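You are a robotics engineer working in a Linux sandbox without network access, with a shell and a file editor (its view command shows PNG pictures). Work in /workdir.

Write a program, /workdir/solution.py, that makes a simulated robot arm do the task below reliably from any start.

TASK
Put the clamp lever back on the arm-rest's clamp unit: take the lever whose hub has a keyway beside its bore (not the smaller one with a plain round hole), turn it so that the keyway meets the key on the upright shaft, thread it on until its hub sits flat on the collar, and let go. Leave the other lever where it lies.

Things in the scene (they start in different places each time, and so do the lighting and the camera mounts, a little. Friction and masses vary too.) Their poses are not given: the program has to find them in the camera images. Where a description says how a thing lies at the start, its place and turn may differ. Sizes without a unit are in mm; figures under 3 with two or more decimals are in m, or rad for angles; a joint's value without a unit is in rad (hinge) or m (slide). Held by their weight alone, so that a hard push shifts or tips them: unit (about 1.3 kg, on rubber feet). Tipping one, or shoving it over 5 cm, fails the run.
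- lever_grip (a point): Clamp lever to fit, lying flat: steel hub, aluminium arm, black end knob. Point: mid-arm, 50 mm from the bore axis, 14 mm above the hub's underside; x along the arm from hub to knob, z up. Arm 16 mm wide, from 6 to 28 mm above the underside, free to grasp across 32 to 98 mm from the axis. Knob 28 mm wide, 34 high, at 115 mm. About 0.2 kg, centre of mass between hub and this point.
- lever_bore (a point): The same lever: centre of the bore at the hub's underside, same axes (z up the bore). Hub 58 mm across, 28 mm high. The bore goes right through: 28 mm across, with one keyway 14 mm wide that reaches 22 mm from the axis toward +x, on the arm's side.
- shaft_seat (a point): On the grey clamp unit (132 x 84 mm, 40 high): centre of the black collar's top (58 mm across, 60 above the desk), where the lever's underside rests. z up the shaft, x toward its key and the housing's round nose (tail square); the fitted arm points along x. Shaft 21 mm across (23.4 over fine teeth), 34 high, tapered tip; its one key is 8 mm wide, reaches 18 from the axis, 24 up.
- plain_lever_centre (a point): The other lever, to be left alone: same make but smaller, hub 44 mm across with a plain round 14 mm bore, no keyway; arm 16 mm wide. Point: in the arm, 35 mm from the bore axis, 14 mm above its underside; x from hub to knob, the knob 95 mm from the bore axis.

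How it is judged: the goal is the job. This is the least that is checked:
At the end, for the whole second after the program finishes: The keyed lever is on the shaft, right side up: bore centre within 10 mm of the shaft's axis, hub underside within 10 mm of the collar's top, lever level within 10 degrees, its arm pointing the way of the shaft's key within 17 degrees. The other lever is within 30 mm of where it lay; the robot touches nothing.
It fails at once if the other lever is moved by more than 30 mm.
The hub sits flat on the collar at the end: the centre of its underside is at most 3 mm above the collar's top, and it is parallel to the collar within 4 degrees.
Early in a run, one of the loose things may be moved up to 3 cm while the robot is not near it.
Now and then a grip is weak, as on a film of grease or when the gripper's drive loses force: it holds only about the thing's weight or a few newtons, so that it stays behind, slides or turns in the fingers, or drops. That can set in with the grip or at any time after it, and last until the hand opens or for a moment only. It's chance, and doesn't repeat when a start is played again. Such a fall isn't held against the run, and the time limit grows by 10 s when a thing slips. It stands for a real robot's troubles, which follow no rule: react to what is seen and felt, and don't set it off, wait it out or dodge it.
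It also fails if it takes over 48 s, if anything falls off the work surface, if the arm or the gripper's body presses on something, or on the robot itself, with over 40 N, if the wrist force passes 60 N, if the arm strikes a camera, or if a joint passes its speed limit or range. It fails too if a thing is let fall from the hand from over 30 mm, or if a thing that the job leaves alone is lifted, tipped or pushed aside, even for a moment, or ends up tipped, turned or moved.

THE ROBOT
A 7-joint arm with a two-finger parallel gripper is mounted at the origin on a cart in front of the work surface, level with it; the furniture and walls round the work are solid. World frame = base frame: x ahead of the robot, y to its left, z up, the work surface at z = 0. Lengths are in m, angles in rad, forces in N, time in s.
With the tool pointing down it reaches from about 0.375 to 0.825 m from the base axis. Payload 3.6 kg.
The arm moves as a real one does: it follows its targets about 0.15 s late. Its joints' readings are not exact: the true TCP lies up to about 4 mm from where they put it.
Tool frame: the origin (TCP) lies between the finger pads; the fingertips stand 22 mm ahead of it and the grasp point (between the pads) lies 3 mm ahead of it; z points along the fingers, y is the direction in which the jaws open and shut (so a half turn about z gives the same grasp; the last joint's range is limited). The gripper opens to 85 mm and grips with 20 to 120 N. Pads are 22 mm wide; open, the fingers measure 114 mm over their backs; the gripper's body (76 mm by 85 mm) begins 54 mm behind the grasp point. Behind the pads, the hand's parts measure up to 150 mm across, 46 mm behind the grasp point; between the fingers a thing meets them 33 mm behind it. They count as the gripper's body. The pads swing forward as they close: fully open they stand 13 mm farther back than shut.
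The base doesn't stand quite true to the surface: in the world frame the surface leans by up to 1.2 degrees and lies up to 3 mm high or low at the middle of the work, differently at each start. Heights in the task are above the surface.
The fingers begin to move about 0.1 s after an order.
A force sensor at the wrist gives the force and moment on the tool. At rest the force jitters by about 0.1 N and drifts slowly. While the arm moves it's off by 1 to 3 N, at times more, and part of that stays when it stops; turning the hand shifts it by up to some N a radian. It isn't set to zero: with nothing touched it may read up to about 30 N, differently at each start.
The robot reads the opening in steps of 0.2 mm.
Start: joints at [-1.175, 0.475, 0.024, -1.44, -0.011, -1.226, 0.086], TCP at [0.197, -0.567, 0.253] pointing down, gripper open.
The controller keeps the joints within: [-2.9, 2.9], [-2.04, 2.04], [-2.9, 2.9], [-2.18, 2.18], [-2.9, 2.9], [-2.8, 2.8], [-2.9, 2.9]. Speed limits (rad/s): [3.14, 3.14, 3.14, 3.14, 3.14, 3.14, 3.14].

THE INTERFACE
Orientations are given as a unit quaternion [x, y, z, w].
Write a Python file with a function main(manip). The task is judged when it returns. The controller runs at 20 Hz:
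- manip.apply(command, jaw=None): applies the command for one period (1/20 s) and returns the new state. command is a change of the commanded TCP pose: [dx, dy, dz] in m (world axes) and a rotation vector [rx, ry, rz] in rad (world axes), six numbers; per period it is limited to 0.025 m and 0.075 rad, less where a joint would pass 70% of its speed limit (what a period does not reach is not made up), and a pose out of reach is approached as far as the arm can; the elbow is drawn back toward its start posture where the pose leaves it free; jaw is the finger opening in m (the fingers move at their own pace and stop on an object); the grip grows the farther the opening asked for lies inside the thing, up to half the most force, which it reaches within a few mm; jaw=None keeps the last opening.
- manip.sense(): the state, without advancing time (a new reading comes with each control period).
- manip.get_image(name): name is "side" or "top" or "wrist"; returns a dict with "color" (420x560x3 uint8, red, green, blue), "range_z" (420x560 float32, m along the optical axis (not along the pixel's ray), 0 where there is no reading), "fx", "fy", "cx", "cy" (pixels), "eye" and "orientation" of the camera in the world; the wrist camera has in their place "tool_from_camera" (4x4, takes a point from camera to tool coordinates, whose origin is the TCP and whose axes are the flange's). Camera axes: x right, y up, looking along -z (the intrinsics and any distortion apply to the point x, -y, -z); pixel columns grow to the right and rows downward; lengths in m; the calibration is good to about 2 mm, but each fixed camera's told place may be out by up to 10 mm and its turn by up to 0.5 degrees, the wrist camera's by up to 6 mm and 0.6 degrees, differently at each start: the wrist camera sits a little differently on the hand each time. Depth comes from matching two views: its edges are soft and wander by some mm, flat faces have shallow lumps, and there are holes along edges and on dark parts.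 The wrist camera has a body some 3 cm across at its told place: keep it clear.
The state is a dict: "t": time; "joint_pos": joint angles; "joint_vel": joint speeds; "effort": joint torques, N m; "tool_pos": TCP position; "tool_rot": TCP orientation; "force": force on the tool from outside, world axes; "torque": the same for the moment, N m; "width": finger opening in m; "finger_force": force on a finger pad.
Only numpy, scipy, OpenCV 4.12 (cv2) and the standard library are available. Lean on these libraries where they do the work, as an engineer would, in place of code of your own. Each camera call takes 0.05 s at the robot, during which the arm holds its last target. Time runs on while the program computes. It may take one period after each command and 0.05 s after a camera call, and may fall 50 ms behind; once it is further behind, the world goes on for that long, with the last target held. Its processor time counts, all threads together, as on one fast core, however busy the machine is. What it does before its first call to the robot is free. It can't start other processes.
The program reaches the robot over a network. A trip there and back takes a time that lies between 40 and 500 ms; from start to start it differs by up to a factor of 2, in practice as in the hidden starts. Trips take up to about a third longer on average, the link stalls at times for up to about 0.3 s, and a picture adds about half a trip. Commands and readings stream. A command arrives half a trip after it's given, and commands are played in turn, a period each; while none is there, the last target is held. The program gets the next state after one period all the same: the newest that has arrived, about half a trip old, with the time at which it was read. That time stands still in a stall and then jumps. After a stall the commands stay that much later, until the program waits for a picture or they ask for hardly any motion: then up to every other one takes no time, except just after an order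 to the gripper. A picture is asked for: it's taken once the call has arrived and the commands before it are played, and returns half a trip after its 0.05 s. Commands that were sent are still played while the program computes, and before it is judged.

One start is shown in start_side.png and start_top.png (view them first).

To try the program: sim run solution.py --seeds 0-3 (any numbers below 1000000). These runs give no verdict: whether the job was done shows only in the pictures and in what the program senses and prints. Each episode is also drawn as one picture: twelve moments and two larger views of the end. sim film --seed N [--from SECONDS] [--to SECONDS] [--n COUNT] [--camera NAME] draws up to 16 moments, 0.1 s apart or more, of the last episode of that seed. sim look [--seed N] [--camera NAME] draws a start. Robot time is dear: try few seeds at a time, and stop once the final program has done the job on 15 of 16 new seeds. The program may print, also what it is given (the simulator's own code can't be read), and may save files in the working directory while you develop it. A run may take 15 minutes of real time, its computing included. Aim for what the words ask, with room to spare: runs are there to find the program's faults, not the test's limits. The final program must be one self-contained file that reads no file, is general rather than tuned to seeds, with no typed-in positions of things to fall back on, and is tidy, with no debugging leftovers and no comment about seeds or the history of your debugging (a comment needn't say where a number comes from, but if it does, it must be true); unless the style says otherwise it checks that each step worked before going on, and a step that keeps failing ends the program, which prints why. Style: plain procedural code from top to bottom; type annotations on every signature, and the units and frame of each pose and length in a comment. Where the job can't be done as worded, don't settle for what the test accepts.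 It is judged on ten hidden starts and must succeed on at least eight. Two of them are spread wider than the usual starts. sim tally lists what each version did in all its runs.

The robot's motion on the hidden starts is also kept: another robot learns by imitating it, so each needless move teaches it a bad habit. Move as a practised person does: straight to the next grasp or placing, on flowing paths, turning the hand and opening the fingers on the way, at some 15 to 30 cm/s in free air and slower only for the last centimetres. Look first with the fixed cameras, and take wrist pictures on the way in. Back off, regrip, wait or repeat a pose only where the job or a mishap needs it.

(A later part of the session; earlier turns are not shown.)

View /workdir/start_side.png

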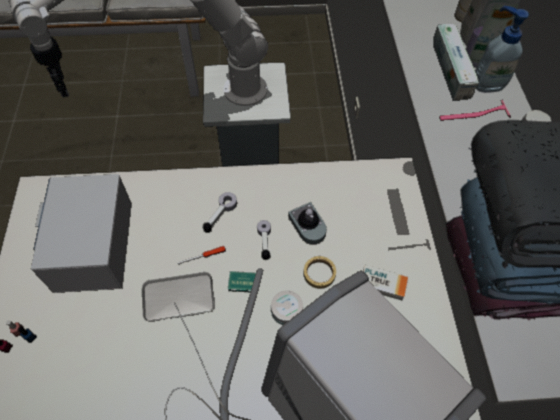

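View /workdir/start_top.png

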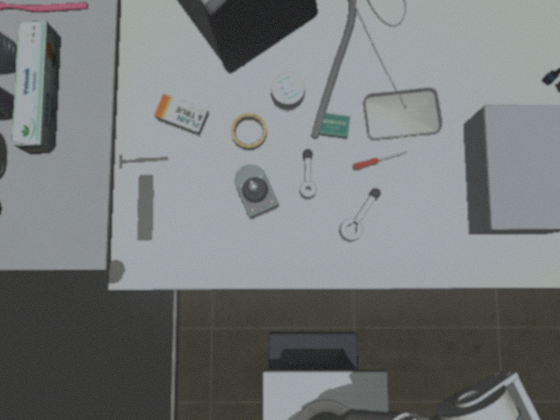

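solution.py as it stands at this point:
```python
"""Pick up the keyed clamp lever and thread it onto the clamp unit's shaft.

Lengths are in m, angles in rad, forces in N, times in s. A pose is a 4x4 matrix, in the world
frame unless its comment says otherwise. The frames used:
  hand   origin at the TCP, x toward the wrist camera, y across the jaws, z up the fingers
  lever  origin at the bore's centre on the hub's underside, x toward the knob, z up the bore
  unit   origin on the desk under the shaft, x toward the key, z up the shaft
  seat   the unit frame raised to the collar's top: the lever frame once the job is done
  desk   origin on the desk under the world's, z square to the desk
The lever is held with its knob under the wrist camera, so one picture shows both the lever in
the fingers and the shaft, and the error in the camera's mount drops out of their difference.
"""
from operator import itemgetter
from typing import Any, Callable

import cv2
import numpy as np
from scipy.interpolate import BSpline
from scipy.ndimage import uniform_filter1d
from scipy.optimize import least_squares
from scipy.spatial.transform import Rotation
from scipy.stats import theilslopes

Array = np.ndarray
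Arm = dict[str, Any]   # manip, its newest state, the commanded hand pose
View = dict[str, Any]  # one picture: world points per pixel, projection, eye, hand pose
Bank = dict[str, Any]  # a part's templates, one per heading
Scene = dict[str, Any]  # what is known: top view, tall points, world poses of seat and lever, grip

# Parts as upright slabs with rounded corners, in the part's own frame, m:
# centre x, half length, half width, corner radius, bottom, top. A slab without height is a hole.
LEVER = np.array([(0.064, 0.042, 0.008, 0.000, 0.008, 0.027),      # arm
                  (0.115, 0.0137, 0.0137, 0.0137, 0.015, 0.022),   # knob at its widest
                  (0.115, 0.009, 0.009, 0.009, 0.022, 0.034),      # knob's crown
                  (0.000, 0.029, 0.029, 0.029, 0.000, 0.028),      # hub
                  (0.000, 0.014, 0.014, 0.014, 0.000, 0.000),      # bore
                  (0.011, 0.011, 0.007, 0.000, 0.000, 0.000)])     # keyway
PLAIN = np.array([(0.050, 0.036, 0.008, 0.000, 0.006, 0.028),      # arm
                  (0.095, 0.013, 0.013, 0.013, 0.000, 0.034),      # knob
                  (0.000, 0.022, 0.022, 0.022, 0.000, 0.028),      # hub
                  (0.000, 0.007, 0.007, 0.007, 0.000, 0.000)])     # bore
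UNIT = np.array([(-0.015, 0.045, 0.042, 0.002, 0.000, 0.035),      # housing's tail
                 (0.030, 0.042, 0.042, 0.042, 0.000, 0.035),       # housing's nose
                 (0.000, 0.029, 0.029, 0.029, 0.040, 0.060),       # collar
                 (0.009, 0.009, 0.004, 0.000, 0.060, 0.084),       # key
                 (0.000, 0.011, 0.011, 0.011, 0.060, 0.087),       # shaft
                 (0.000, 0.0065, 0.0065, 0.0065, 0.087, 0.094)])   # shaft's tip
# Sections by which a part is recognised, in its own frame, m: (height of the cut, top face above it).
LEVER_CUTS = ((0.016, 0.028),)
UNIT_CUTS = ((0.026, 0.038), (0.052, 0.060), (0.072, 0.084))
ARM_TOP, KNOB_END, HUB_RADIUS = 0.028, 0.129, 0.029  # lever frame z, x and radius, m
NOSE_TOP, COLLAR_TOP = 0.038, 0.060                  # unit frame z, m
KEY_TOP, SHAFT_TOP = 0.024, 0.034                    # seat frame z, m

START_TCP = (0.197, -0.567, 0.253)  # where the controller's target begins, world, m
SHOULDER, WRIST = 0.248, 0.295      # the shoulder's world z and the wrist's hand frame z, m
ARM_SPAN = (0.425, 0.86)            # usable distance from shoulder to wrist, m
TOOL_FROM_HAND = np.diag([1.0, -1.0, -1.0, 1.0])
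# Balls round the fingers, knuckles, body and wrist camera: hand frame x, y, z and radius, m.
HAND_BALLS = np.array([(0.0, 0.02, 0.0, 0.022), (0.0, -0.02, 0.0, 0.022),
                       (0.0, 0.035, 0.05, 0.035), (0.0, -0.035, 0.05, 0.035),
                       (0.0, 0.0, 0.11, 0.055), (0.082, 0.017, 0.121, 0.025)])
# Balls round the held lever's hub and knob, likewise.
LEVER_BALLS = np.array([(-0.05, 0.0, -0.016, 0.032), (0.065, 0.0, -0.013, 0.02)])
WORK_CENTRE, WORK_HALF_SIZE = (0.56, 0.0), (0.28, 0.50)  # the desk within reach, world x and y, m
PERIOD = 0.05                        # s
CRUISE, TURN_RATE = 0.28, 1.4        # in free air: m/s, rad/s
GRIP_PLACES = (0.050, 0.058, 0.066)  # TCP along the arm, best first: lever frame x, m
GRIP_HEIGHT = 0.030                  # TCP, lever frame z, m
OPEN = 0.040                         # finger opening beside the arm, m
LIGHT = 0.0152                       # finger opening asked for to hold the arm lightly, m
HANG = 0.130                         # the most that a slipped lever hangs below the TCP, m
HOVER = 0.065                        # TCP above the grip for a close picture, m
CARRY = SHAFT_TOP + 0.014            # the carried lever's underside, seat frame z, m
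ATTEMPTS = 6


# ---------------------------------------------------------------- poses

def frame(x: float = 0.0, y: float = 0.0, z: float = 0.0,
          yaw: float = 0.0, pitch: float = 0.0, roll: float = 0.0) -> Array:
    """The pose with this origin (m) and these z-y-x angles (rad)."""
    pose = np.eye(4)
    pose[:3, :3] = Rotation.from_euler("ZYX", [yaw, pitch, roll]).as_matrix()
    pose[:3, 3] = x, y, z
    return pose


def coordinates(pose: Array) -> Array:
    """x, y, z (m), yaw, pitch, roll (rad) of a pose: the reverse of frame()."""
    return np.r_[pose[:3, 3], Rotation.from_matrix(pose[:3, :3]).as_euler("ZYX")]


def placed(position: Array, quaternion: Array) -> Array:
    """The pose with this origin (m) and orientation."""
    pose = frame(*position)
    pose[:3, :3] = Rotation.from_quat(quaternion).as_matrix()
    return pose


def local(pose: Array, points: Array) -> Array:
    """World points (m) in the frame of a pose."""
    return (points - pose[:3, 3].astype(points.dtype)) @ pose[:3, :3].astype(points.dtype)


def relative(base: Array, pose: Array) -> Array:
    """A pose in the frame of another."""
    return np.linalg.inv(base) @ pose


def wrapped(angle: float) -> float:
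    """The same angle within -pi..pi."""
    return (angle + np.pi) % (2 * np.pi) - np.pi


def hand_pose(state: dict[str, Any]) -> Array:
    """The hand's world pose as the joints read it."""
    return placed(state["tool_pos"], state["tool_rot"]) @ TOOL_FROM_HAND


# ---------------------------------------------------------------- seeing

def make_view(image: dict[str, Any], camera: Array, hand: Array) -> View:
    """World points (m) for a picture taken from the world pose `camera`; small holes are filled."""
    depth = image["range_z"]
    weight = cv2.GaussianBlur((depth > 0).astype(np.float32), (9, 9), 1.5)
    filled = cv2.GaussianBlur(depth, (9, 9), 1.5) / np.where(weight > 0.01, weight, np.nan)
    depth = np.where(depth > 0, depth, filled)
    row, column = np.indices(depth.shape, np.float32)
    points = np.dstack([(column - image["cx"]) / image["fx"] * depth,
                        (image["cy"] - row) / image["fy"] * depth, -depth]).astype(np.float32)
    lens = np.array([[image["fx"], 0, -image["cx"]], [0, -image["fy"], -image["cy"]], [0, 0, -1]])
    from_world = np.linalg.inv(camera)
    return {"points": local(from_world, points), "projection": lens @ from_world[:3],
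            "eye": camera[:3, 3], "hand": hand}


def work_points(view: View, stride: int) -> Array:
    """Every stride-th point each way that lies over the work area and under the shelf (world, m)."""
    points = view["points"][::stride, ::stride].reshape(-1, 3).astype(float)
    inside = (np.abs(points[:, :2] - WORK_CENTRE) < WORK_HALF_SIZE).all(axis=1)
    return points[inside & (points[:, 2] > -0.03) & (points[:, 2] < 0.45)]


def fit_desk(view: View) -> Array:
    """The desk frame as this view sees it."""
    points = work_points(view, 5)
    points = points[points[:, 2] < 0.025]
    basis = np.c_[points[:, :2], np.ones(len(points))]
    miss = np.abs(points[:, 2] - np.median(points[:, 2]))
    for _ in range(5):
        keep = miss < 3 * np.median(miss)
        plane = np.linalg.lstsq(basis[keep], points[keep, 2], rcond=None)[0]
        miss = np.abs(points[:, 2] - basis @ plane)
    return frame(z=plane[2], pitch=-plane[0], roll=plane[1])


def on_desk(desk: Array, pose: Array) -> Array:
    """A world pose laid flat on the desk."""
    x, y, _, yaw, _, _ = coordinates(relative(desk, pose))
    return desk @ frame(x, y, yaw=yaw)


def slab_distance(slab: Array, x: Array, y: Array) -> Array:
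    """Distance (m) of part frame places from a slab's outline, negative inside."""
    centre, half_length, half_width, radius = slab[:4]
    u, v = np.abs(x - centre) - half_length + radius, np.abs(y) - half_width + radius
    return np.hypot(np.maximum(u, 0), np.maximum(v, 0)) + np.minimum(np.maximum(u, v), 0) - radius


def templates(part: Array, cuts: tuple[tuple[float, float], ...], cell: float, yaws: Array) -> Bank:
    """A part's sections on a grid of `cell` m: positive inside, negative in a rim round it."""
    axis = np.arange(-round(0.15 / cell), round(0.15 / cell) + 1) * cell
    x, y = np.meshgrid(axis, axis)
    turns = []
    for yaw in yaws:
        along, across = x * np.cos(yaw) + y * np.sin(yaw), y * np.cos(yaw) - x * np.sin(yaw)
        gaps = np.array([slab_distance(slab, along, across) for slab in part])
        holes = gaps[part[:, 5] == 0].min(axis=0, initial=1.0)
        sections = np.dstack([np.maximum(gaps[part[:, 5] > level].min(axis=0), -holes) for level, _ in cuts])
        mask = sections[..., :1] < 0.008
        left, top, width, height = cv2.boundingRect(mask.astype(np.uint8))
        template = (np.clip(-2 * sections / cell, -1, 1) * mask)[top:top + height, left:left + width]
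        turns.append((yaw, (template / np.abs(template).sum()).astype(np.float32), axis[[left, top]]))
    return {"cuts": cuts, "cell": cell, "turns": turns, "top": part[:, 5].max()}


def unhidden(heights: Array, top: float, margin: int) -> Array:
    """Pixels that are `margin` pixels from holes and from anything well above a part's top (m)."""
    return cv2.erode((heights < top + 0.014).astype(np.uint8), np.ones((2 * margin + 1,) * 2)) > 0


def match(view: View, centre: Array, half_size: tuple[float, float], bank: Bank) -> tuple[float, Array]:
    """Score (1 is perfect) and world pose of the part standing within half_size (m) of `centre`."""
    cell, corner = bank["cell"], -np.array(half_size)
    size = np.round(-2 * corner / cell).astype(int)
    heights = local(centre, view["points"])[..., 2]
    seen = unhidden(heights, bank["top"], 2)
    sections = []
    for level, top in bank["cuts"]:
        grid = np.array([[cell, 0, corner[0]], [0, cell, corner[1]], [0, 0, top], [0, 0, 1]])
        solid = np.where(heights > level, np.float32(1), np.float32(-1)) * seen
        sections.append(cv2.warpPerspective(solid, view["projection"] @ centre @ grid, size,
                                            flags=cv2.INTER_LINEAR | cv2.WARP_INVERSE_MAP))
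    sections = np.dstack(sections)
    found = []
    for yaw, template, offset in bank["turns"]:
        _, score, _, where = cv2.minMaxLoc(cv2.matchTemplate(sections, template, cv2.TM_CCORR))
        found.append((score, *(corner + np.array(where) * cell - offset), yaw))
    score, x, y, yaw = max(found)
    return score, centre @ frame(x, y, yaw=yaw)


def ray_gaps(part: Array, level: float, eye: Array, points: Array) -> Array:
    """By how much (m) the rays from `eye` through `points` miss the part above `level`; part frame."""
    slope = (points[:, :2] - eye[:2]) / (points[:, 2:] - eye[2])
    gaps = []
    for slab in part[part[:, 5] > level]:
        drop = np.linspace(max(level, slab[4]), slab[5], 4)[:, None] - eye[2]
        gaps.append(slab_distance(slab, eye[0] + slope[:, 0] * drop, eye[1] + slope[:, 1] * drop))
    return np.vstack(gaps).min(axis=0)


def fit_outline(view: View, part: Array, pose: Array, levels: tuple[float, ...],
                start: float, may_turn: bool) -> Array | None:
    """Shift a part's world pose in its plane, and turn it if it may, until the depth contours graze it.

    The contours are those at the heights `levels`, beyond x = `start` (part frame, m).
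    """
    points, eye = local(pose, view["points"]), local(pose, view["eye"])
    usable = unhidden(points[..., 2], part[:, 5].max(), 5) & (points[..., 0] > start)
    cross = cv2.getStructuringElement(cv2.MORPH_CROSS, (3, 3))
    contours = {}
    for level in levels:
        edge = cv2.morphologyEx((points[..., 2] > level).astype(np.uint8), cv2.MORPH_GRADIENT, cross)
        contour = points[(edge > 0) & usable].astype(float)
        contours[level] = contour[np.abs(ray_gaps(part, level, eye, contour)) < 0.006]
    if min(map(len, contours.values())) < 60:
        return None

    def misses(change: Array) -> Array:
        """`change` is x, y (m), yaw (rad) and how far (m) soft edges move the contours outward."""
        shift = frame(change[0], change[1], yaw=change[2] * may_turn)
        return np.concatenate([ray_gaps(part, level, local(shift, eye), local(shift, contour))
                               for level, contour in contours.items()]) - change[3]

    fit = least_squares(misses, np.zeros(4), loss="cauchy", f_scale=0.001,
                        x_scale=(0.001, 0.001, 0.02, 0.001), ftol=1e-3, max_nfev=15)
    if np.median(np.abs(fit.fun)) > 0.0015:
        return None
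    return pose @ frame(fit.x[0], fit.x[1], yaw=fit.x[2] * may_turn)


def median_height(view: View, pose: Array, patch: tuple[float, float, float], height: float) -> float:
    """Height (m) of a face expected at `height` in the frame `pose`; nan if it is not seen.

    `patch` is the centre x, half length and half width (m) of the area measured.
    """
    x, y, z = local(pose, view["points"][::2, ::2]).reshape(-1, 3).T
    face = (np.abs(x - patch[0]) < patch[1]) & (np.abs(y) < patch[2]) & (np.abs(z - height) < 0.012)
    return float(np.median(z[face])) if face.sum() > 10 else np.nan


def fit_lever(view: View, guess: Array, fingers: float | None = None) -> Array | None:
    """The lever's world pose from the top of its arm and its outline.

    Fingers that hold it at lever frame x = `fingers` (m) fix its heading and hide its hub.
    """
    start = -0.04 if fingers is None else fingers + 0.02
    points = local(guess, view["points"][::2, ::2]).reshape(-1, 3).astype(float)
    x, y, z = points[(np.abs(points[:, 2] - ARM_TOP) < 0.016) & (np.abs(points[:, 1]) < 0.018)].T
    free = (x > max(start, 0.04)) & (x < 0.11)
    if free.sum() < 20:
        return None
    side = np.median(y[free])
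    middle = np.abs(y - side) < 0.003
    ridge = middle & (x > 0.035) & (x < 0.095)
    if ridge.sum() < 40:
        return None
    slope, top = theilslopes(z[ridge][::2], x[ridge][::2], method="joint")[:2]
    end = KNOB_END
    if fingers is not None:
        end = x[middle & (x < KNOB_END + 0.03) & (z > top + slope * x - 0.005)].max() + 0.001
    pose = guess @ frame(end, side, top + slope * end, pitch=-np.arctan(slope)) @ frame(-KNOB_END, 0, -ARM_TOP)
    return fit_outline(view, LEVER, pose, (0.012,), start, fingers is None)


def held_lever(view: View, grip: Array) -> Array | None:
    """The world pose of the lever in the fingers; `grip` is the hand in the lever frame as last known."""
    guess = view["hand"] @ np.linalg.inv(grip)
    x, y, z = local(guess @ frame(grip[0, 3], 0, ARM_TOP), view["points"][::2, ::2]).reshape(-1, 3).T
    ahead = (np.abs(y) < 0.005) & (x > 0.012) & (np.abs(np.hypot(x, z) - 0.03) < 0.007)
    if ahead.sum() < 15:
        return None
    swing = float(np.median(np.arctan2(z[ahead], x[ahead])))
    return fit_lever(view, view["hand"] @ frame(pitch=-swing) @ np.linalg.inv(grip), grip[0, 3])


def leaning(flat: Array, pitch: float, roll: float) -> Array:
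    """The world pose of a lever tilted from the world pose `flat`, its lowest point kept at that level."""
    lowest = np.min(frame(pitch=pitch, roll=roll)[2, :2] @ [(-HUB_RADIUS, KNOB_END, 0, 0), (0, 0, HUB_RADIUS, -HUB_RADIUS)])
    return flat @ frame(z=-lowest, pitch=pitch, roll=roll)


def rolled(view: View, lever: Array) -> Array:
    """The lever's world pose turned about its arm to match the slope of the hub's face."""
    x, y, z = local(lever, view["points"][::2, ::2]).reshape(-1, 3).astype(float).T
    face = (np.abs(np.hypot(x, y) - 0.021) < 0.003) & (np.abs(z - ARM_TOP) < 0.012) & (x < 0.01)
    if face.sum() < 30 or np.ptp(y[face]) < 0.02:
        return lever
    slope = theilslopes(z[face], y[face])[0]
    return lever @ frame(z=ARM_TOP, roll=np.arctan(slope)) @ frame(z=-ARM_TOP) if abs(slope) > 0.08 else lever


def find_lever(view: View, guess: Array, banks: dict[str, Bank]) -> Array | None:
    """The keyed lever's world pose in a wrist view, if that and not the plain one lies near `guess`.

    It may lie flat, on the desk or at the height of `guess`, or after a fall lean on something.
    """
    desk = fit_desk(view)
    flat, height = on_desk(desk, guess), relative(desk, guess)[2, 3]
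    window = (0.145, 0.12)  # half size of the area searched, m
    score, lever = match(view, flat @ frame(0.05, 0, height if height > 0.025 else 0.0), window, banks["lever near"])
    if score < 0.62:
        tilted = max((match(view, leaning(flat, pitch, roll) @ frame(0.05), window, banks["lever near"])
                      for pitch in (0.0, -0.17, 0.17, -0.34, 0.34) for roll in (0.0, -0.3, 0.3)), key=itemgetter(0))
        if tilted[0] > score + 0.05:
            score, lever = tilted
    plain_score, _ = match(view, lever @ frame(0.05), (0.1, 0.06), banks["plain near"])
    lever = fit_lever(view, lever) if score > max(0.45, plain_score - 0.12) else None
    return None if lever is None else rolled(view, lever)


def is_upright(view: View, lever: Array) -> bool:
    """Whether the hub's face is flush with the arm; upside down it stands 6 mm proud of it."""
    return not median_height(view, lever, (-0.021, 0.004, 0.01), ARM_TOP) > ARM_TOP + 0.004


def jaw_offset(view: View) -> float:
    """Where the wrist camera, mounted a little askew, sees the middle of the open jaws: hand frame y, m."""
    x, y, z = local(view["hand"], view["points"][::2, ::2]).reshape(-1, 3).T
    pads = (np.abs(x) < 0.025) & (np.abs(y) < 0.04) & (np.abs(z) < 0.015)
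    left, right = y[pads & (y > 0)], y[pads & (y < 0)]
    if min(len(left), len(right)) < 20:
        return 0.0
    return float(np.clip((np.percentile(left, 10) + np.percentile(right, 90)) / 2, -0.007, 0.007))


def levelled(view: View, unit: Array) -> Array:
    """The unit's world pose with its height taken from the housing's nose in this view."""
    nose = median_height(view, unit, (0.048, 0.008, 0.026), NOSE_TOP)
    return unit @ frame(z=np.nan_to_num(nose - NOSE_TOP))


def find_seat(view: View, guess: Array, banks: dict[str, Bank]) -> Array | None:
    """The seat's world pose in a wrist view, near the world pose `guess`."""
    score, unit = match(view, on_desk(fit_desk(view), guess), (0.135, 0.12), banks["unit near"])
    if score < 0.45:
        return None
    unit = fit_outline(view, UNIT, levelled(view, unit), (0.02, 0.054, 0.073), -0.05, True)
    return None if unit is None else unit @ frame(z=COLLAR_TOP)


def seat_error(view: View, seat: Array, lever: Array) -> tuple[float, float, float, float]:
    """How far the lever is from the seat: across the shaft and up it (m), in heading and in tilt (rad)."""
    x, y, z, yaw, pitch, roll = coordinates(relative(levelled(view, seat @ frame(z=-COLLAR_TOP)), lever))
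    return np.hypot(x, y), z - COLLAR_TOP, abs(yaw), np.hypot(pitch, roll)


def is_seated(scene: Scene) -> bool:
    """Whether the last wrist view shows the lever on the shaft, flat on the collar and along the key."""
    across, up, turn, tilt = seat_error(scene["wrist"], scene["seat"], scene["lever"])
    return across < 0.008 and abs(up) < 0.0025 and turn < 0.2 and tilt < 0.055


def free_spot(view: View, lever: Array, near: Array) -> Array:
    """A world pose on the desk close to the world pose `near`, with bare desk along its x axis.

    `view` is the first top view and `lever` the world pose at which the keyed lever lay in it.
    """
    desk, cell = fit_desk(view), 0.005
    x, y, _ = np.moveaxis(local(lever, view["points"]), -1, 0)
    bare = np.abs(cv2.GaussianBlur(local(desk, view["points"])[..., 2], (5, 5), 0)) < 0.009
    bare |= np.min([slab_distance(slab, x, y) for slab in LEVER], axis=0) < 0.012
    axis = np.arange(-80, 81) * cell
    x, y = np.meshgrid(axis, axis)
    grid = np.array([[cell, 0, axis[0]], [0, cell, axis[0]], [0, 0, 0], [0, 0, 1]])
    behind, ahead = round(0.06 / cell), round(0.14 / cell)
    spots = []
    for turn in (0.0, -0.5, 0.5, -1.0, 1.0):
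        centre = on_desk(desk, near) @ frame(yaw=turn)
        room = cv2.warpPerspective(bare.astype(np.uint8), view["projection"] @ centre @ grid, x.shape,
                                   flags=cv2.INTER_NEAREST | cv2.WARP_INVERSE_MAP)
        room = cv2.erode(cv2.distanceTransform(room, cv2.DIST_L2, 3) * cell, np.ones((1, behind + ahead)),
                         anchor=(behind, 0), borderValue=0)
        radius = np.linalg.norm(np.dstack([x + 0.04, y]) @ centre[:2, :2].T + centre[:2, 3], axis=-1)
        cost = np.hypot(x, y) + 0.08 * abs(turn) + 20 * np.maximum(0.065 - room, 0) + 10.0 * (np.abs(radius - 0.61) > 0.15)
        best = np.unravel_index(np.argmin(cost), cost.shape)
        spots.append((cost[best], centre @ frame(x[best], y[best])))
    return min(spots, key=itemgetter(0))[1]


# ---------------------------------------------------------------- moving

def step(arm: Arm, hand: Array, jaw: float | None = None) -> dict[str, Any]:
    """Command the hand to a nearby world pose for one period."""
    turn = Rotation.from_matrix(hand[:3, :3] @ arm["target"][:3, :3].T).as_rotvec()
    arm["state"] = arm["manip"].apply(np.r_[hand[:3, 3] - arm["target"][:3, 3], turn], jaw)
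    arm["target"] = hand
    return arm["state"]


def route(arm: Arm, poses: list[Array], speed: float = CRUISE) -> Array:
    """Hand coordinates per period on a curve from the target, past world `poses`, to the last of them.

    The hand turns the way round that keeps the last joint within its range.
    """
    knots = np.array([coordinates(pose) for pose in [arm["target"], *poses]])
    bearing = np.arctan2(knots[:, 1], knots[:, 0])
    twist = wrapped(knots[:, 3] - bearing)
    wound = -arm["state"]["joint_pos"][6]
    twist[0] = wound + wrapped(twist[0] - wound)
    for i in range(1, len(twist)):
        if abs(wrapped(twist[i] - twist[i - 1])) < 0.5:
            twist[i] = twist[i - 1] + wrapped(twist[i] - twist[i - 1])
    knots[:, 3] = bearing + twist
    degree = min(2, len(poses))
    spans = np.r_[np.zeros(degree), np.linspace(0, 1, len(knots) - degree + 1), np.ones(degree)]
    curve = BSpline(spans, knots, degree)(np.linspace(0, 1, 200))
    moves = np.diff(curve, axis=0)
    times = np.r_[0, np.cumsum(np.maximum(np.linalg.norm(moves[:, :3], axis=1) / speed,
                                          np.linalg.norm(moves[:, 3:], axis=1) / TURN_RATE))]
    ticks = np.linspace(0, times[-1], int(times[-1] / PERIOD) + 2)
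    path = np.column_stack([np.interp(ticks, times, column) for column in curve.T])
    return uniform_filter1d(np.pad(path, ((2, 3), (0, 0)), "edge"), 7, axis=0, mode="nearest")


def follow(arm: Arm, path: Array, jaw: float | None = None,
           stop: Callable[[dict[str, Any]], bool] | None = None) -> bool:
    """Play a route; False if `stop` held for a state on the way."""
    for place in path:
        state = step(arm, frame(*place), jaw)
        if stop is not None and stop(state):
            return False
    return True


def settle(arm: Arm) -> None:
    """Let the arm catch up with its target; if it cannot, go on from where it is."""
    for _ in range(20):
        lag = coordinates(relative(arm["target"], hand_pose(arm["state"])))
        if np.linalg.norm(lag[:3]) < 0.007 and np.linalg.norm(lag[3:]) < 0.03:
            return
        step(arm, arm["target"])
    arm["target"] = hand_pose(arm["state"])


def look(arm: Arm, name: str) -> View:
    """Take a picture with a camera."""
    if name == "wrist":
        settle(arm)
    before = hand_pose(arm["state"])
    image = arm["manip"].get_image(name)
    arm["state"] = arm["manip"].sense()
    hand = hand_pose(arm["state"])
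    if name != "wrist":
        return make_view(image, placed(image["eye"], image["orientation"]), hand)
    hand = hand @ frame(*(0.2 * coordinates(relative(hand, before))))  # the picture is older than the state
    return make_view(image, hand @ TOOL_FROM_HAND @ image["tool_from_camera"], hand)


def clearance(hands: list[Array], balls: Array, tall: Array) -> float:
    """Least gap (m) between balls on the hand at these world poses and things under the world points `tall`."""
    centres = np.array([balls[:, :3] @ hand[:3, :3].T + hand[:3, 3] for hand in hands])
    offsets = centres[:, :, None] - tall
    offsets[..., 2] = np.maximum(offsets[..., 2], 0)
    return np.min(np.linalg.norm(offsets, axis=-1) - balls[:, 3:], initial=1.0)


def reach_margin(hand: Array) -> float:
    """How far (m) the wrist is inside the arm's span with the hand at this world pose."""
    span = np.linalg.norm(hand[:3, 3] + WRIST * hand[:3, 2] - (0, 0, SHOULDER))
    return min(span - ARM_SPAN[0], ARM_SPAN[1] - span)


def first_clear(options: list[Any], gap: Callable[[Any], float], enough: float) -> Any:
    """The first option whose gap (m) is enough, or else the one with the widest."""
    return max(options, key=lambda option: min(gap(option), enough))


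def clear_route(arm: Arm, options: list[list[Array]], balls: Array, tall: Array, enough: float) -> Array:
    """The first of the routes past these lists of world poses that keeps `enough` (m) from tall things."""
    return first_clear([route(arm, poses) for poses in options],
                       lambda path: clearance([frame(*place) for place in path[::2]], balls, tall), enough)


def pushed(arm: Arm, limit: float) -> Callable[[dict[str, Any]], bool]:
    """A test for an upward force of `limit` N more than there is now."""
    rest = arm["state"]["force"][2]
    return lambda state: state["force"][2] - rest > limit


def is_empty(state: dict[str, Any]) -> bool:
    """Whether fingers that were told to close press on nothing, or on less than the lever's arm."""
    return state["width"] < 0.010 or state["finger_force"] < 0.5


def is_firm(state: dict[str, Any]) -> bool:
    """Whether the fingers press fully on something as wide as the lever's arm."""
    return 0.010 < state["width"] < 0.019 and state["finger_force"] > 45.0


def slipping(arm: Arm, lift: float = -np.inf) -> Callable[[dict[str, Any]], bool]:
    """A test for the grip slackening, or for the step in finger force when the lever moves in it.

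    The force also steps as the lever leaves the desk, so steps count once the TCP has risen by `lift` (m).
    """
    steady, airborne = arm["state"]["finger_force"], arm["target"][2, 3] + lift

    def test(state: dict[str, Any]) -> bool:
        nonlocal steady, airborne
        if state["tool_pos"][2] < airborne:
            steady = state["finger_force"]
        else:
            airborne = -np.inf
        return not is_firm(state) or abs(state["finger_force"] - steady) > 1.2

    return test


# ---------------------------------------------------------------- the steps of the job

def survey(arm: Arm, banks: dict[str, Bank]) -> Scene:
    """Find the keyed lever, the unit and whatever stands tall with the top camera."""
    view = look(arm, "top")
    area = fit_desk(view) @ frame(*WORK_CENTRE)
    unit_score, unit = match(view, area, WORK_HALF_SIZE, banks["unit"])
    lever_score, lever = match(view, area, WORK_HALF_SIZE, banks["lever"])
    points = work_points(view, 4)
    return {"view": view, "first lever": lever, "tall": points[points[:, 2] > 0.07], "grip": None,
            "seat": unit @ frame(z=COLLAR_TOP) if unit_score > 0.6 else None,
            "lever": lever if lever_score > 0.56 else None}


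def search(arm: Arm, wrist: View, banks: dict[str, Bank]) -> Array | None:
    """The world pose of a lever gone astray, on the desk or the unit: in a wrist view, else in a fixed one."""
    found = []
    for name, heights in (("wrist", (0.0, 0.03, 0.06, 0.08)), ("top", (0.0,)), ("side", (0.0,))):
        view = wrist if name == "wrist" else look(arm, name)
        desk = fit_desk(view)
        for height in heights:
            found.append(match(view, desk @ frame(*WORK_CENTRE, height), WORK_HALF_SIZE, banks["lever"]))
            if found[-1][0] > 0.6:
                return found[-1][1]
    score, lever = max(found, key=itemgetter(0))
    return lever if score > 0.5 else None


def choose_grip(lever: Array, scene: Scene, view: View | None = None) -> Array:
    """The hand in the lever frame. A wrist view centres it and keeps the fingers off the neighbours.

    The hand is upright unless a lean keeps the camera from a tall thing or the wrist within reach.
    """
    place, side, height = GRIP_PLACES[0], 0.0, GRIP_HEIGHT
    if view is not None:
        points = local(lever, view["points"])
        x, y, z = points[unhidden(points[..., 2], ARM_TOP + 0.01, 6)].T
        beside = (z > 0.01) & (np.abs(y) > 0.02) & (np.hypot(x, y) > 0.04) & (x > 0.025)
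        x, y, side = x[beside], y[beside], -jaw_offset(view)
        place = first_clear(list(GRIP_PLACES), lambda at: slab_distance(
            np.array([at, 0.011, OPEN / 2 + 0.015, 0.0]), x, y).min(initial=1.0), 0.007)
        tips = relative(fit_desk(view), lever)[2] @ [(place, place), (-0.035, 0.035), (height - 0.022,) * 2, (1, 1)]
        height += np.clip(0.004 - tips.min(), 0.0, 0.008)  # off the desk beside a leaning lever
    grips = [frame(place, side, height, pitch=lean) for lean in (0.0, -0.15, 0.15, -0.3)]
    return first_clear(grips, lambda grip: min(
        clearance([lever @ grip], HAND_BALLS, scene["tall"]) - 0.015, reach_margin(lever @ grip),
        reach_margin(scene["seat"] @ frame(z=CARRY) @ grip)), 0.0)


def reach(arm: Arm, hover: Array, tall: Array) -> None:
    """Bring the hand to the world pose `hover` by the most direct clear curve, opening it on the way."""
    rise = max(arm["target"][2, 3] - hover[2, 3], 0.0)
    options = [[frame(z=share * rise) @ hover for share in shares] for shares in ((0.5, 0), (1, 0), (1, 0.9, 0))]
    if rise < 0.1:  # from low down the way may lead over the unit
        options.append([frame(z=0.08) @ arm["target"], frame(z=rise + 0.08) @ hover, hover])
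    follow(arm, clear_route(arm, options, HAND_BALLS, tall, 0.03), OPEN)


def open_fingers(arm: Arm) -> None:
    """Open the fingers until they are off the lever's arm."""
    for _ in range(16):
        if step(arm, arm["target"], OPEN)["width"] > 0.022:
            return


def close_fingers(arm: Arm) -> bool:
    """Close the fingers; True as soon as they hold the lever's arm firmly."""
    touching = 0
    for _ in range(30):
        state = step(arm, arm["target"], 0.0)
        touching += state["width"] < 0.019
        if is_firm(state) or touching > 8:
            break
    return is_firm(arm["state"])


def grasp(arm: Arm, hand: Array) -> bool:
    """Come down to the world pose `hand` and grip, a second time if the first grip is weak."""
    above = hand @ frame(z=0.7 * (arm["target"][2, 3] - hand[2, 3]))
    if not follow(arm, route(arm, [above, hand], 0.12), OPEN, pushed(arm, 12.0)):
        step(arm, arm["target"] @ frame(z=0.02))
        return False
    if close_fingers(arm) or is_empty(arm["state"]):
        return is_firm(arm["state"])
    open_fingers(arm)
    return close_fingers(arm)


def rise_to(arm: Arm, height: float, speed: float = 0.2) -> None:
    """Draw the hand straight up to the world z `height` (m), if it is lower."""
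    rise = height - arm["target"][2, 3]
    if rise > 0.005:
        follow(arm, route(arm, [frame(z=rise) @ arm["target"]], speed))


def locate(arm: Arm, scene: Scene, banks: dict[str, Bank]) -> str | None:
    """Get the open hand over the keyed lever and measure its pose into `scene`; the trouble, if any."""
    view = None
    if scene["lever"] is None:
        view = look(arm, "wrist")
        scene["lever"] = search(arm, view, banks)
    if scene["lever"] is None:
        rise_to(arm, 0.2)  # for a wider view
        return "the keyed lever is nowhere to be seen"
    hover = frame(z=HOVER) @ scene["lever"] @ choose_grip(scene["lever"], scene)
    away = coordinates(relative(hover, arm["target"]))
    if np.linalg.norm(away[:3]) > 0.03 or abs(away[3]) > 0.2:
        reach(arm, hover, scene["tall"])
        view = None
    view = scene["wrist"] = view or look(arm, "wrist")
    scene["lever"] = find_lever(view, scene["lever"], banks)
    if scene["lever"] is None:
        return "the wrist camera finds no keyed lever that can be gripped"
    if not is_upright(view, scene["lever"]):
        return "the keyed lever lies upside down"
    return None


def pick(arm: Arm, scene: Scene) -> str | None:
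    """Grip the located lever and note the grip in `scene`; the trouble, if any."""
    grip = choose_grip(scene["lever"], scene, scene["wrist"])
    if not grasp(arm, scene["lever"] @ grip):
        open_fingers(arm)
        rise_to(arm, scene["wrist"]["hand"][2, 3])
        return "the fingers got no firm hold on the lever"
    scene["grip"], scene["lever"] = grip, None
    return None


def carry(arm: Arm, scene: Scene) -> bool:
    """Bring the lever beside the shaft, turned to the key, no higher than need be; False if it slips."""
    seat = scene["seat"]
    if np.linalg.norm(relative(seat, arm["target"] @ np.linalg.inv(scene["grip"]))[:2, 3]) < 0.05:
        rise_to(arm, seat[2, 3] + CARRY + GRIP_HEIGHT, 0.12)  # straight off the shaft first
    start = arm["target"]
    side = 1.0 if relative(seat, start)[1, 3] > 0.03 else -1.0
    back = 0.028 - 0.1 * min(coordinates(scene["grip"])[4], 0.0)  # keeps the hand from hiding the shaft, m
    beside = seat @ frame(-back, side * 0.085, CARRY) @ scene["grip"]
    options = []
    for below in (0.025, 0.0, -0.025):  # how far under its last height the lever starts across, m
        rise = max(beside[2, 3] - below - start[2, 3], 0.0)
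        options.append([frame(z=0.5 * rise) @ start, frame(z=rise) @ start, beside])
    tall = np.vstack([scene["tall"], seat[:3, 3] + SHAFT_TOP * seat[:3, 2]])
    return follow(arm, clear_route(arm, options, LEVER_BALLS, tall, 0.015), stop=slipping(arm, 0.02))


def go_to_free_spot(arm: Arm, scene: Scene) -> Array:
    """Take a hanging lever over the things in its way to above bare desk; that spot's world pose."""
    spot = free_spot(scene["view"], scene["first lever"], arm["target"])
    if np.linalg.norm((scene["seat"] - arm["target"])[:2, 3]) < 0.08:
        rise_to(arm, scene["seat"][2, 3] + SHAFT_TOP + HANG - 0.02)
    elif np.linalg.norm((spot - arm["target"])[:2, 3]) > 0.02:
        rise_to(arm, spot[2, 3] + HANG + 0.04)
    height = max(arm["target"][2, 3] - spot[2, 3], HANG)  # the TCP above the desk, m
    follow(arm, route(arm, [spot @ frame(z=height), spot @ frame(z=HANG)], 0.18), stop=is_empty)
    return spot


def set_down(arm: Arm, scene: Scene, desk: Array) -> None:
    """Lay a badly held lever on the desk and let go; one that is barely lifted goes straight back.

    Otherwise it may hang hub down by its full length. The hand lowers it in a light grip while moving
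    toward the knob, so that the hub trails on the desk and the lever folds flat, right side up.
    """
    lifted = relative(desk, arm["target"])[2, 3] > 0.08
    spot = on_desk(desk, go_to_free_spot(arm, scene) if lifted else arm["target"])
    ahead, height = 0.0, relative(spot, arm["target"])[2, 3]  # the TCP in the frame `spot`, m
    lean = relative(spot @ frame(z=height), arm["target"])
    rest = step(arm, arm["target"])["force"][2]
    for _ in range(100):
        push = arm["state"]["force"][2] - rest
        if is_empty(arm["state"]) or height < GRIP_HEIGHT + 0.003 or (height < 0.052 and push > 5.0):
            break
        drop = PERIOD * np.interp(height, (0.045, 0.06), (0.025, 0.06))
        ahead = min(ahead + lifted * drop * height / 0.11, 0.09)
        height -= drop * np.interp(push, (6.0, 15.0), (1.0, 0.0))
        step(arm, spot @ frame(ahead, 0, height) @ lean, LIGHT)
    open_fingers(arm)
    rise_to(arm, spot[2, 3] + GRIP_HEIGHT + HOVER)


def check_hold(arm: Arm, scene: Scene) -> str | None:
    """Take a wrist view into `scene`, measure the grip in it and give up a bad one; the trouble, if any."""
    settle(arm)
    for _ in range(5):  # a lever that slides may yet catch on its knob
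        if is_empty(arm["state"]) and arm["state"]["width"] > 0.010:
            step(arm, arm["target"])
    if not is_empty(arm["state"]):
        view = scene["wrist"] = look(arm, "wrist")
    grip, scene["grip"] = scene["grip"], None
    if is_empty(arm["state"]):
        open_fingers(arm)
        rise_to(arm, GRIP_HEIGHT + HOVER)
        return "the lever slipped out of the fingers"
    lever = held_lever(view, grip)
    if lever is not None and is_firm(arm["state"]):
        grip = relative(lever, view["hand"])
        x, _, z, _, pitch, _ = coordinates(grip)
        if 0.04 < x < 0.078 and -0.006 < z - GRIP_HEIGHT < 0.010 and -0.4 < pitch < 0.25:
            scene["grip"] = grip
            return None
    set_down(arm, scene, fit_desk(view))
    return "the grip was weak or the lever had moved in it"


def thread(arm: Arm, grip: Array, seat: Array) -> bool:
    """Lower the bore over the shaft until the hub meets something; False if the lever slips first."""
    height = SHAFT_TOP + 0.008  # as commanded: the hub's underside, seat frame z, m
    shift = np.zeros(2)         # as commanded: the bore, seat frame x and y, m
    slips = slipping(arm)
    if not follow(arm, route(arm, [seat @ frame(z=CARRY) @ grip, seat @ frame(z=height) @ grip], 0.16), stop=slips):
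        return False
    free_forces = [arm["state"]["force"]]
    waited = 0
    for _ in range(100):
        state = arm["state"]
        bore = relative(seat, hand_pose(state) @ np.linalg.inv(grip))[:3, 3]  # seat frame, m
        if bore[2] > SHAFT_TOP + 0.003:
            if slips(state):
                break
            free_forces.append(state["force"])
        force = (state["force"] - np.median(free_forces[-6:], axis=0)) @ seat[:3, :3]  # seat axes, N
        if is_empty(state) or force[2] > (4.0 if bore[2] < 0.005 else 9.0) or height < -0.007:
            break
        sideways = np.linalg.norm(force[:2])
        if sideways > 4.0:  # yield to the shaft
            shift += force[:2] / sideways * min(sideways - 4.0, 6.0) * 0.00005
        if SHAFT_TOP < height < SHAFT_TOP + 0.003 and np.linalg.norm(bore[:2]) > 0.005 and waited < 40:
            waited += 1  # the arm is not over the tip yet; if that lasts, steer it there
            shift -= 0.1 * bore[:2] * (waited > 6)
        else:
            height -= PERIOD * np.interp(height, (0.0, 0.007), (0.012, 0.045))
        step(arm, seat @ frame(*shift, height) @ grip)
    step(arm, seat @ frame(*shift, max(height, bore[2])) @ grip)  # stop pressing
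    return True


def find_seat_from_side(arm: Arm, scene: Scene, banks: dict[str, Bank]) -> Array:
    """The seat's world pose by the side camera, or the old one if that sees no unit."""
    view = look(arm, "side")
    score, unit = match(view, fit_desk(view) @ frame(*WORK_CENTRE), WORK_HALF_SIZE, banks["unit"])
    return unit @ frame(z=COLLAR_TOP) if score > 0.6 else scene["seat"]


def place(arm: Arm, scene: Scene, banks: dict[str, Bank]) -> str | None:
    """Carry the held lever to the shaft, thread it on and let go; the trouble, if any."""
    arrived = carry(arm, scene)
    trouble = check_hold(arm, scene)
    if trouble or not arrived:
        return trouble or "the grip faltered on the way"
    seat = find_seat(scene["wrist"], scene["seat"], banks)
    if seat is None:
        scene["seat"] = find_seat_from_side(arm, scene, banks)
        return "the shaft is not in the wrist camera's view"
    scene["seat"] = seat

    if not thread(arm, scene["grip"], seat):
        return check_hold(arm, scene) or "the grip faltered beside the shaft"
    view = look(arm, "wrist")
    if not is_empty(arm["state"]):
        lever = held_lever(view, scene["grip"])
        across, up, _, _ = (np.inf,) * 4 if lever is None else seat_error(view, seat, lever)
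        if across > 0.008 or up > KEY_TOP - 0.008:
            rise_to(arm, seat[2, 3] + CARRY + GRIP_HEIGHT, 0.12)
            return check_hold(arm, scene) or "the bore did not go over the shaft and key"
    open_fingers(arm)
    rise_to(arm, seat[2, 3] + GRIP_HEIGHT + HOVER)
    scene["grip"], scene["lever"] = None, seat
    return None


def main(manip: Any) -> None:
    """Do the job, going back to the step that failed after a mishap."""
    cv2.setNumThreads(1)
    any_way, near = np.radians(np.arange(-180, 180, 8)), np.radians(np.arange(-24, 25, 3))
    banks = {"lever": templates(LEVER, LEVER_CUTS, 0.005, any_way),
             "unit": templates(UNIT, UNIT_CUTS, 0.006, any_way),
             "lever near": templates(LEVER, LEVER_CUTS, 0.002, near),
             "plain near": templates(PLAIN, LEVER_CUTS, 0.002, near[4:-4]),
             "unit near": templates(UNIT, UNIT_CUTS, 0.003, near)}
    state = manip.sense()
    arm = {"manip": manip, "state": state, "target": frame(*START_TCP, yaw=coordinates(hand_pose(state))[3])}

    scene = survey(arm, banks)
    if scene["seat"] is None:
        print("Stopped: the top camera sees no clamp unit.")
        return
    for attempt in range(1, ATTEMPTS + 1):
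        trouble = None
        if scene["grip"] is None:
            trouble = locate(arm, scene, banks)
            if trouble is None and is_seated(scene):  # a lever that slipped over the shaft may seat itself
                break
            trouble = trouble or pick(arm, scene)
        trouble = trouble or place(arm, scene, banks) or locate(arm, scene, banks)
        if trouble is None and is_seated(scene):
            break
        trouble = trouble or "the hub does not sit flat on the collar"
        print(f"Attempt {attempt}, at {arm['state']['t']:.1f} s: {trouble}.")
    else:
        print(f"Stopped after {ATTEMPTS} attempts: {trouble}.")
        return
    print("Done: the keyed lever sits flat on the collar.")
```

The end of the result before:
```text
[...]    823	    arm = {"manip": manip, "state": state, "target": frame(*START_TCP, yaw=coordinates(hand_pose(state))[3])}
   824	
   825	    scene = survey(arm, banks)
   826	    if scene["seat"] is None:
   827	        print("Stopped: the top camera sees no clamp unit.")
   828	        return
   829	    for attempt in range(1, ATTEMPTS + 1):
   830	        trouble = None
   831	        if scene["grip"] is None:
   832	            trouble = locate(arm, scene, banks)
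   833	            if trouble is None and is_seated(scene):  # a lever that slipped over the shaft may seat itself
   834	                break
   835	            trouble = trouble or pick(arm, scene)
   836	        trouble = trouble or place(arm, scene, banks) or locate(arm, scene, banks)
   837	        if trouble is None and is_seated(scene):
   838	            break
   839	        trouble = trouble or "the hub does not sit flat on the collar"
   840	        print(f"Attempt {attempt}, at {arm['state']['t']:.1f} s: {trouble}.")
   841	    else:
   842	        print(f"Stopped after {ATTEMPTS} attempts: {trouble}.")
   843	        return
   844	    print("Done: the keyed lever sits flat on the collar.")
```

```bash
cd /workdir && cp src.py src_v_before_final.py && python3 - <<'EOF'
s = open('src.py').read()
def rep(a, b, n=1):
    global s
    assert s.count(a) == n, (a, s.count(a))
    s = s.replace(a, b)

rep('''the fingers and the shaft, and the error in the camera's mount drops out of their difference.''',
    '''the fingers and the shaft, and the camera's misplacement drops out of their difference.''')
rep('''WORK_CENTRE, WORK_HALF_SIZE = (0.56, 0.0), (0.28, 0.50)''', '''WORK_CENTRE, WORK_HALF_SIZE = (0.58, 0.0), (0.32, 0.54)''')
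rep('''    """The desk frame as this view sees it."""
    points = work_points(view, 5)
    points = points[points[:, 2] < 0.025]
''', '''    """The desk frame as this view sees it; the world frame if it shows no desk."""
    points = work_points(view, 5)
    points = points[points[:, 2] < 0.025]
    if len(points) < 100:
        return frame()
''')
rep('''    lowest = np.min(frame(pitch=pitch, roll=roll)[2, :2] @ [(-HUB_RADIUS, KNOB_END, 0, 0), (0, 0, HUB_RADIUS, -HUB_RADIUS)])
''', '''    rim = np.array([(-HUB_RADIUS, 0), (KNOB_END, 0), (0, HUB_RADIUS), (0, -HUB_RADIUS)])  # lever frame x, y, m
    lowest = np.min(rim @ frame(pitch=pitch, roll=roll)[2, :2])
''')
rep('plain_score - 0.12', 'plain_score - 0.25')
rep('''        cost = np.hypot(x, y) + 0.08 * abs(turn) + 20 * np.maximum(0.065 - room, 0) + 10.0 * (np.abs(radius - 0.61) > 0.15)
''', '''        cramped, out_of_reach = np.maximum(0.065 - room, 0), np.abs(radius - 0.61) > 0.15
        cost = np.hypot(x, y) + 0.08 * abs(turn) + 20 * cramped + 10.0 * out_of_reach
''')
rep('''    desk, cell = fit_desk(view), 0.005
    x, y, _ = np.moveaxis(local(lever, view["points"]), -1, 0)
''', '''    desk, cell = fit_desk(view), 0.005  # the grid's cell, m
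    x, y, _ = np.moveaxis(local(lever, view["points"]), -1, 0)  # lever frame, m
''')
rep('''    x, y = np.meshgrid(axis, axis)
    grid = np.array([[cell, 0, axis[0]]''', '''    x, y = np.meshgrid(axis, axis)  # in the frame `centre` below, m
    grid = np.array([[cell, 0, axis[0]]''')
rep('''    behind, ahead = round(0.06 / cell), round(0.14 / cell)
''', '''    behind, ahead = round(0.06 / cell), round(0.14 / cell)  # the strip that must be bare, cells
''')
rep('''    for place in path:
        state = step(arm, frame(*place), jaw)''', '''    for point in path:
        state = step(arm, frame(*point), jaw)''')
rep('[frame(*place) for place in path[::2]]', '[frame(*point) for point in path[::2]]')
rep('''    place, side, height = GRIP_PLACES[0], 0.0, GRIP_HEIGHT
''', '''    along, side, height = GRIP_PLACES[0], 0.0, GRIP_HEIGHT  # the TCP, lever frame, m
''')
rep('        place = first_clear(list(GRIP_PLACES)', '        along = first_clear(list(GRIP_PLACES)')
rep('''        tips = relative(fit_desk(view), lever)[2] @ [(place, place), (-0.035, 0.035), (height - 0.022,) * 2, (1, 1)]
        height += np.clip(0.004 - tips.min(), 0.0, 0.008)  # off the desk beside a leaning lever
    grips = [frame(place, side''', '''        tips = np.array([(along, across, height - 0.022, 1) for across in (-0.035, 0.035)])  # lever frame, m
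        lowest = np.min(tips @ relative(fit_desk(view), lever)[2])  # desk frame z, m
        height += np.clip(0.004 - lowest, 0.0, 0.008)  # off the desk beside a leaning lever
    grips = [frame(along, side''')
rep('''    for _ in range(16):
        if step(arm, arm["target"], OPEN)''', '''    for _ in range(24):
        if step(arm, arm["target"], OPEN)''')
rep('''    touching = 0
    for _ in range(30):
        state = step(arm, arm["target"], 0.0)
        touching += state["width"] < 0.019
        if is_firm(state) or touching > 8:
            break
''', '''    touched = np.inf  # when the fingers met the arm, s
    for _ in range(40):
        state = step(arm, arm["target"], 0.0)
        if state["width"] < 0.019:
            touched = min(touched, state["t"])
        if is_firm(state) or state["t"] - touched > 0.38:
            break
''')
rep('''    bearing = np.arctan2(knots[:, 1], knots[:, 0])
    twist = wrapped(knots[:, 3] - bearing)
''', '''    bearing = np.arctan2(knots[:, 1], knots[:, 0])  # of the TCP round the base, rad
    twist = wrapped(knots[:, 3] - bearing)          # the heading left for the last joint to give, rad
''')
rep('''    """Hand coordinates per period on a curve from the target, past world `poses`, to the last of them.

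    The hand turns the way round that keeps the last joint within its range.''',
'''    """World hand coordinates per period on a curve from the target, past world `poses`, to the last one.

    `speed` is in m/s. The hand turns the way round that keeps the last joint within its range.''')
rep('''    x, y, z = local(lever, view["points"][::2, ::2]).reshape(-1, 3).astype(float).T
''', '''    x, y, z = local(lever, view["points"][::2, ::2]).reshape(-1, 3).astype(float).T  # lever frame, m
''')
rep('''    print("Done: the keyed lever sits flat on the collar.")''',
'''    _, up, turn, tilt = seat_error(scene["wrist"], scene["seat"], scene["lever"])
    print(f"Done: the hub sits on the collar, off by {1000 * up:.1f} mm in height, "
          f"{np.degrees(tilt):.1f} degrees in tilt and {np.degrees(turn):.1f} degrees in heading.")''')
# units and frames of locals
rep('''    flat, height = on_desk(desk, guess), relative(desk, guess)[2, 3]
''', '''    flat, height = on_desk(desk, guess), relative(desk, guess)[2, 3]  # a world pose; desk frame z, m
''')
rep('''    start = -0.04 if fingers is None else fingers + 0.02
    points = local(guess, view["points"][::2, ::2]).reshape(-1, 3).astype(float)
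''', '''    start = -0.04 if fingers is None else fingers + 0.02  # where the outline is seen from: lever frame x, m
    points = local(guess, view["points"][::2, ::2]).reshape(-1, 3).astype(float)  # in the frame `guess`, m
''')
rep('''    """The world pose of the lever in the fingers; `grip` is the hand in the lever frame as last known."""
    guess = view["hand"] @ np.linalg.inv(grip)
    x, y, z = local(guess @ frame(grip[0, 3], 0, ARM_TOP), view["points"][::2, ::2]).reshape(-1, 3).T
''', '''    """The world pose of the lever in the fingers; `grip` is the hand in the lever frame as last known."""
    held_at = view["hand"] @ np.linalg.inv(grip) @ frame(grip[0, 3], 0, ARM_TOP)  # the arm's top between the pads
    x, y, z = local(held_at, view["points"][::2, ::2]).reshape(-1, 3).T  # in that frame, m
''')
rep('''    swing = float(np.median(np.arctan2(z[ahead], x[ahead])))
''', '''    swing = float(np.median(np.arctan2(z[ahead], x[ahead])))  # about the jaws' axis, rad
''')
rep('''    x, y, z = local(view["hand"], view["points"][::2, ::2]).reshape(-1, 3).T
''', '''    x, y, z = local(view["hand"], view["points"][::2, ::2]).reshape(-1, 3).T  # hand frame, m
''')
rep('''    rise = max(arm["target"][2, 3] - hover[2, 3], 0.0)
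''', '''    rise = max(arm["target"][2, 3] - hover[2, 3], 0.0)  # of the TCP above `hover`, m
''')
rep('''    away = coordinates(relative(hover, arm["target"]))
''', '''    away = coordinates(relative(hover, arm["target"]))  # the hand in the frame `hover`, m and rad
''')
rep('''        x, _, z, _, pitch, _ = coordinates(grip)
''', '''        x, _, z, _, pitch, _ = coordinates(grip)  # the hand in the lever frame, m and rad
''')
rep('''    """Draw the hand straight up to the world z `height` (m), if it is lower."""''',
    '''    """Draw the hand straight up at `speed` (m/s) to the world z `height` (m), if it is lower."""''')
rep('''    lean = relative(spot @ frame(z=height), arm["target"])
''', '''    lean = relative(spot @ frame(z=height), arm["target"])  # the hand in the frame `spot` raised to the TCP
''')
rep('''        drop = PERIOD * np.interp(height, (0.045, 0.06), (0.025, 0.06))
''', '''        drop = PERIOD * np.interp(height, (0.045, 0.06), (0.025, 0.06))  # m
''')
open('src.py','w').write(s)
EOF
grep -v '#DBG' src.py > solution.py; awk 'length>120{print FILENAME": "FNR": "length}' solution.py; python3 -m py_compile solution.py && echo ok; python3 -m pyflakes solution.py 2>/dev/null; cat wrap.txt; sim --help | head -40
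```

```text
ok


import pickle, time, traceback
_main = main
class Rec:
    def __init__(s,m): s.m=m;s.log=[];s.pics=[]
    def sense(s): return s.m.sense()
    def apply(s,c,jaw=None):
        st=s.m.apply(c,jaw);s.log.append((np.array(c),jaw,st));return st
    def get_image(s,n):
        b=s.m.sense();im=s.m.get_image(n);s.pics.append((n,im,b,s.m.sense(),len(s.log)));return im
def main(m):
    r=Rec(m)
    try: _main(r)
    except Exception: print(traceback.format_exc())
    finally:
        k='%.4f'%r.pics[0][1]['eye'][0]+'_%.4f'%r.pics[0][1]['eye'][1];print('LOG',k)
        pickle.dump((r.log,r.pics),open(f'/workdir/d/r_{k}.pkl','wb'))
usage: sim [-h] {run,look,film,tally} ...

positional arguments:
  {run,look,film,tally}

options:
  -h, --help            show this help message and exit
```

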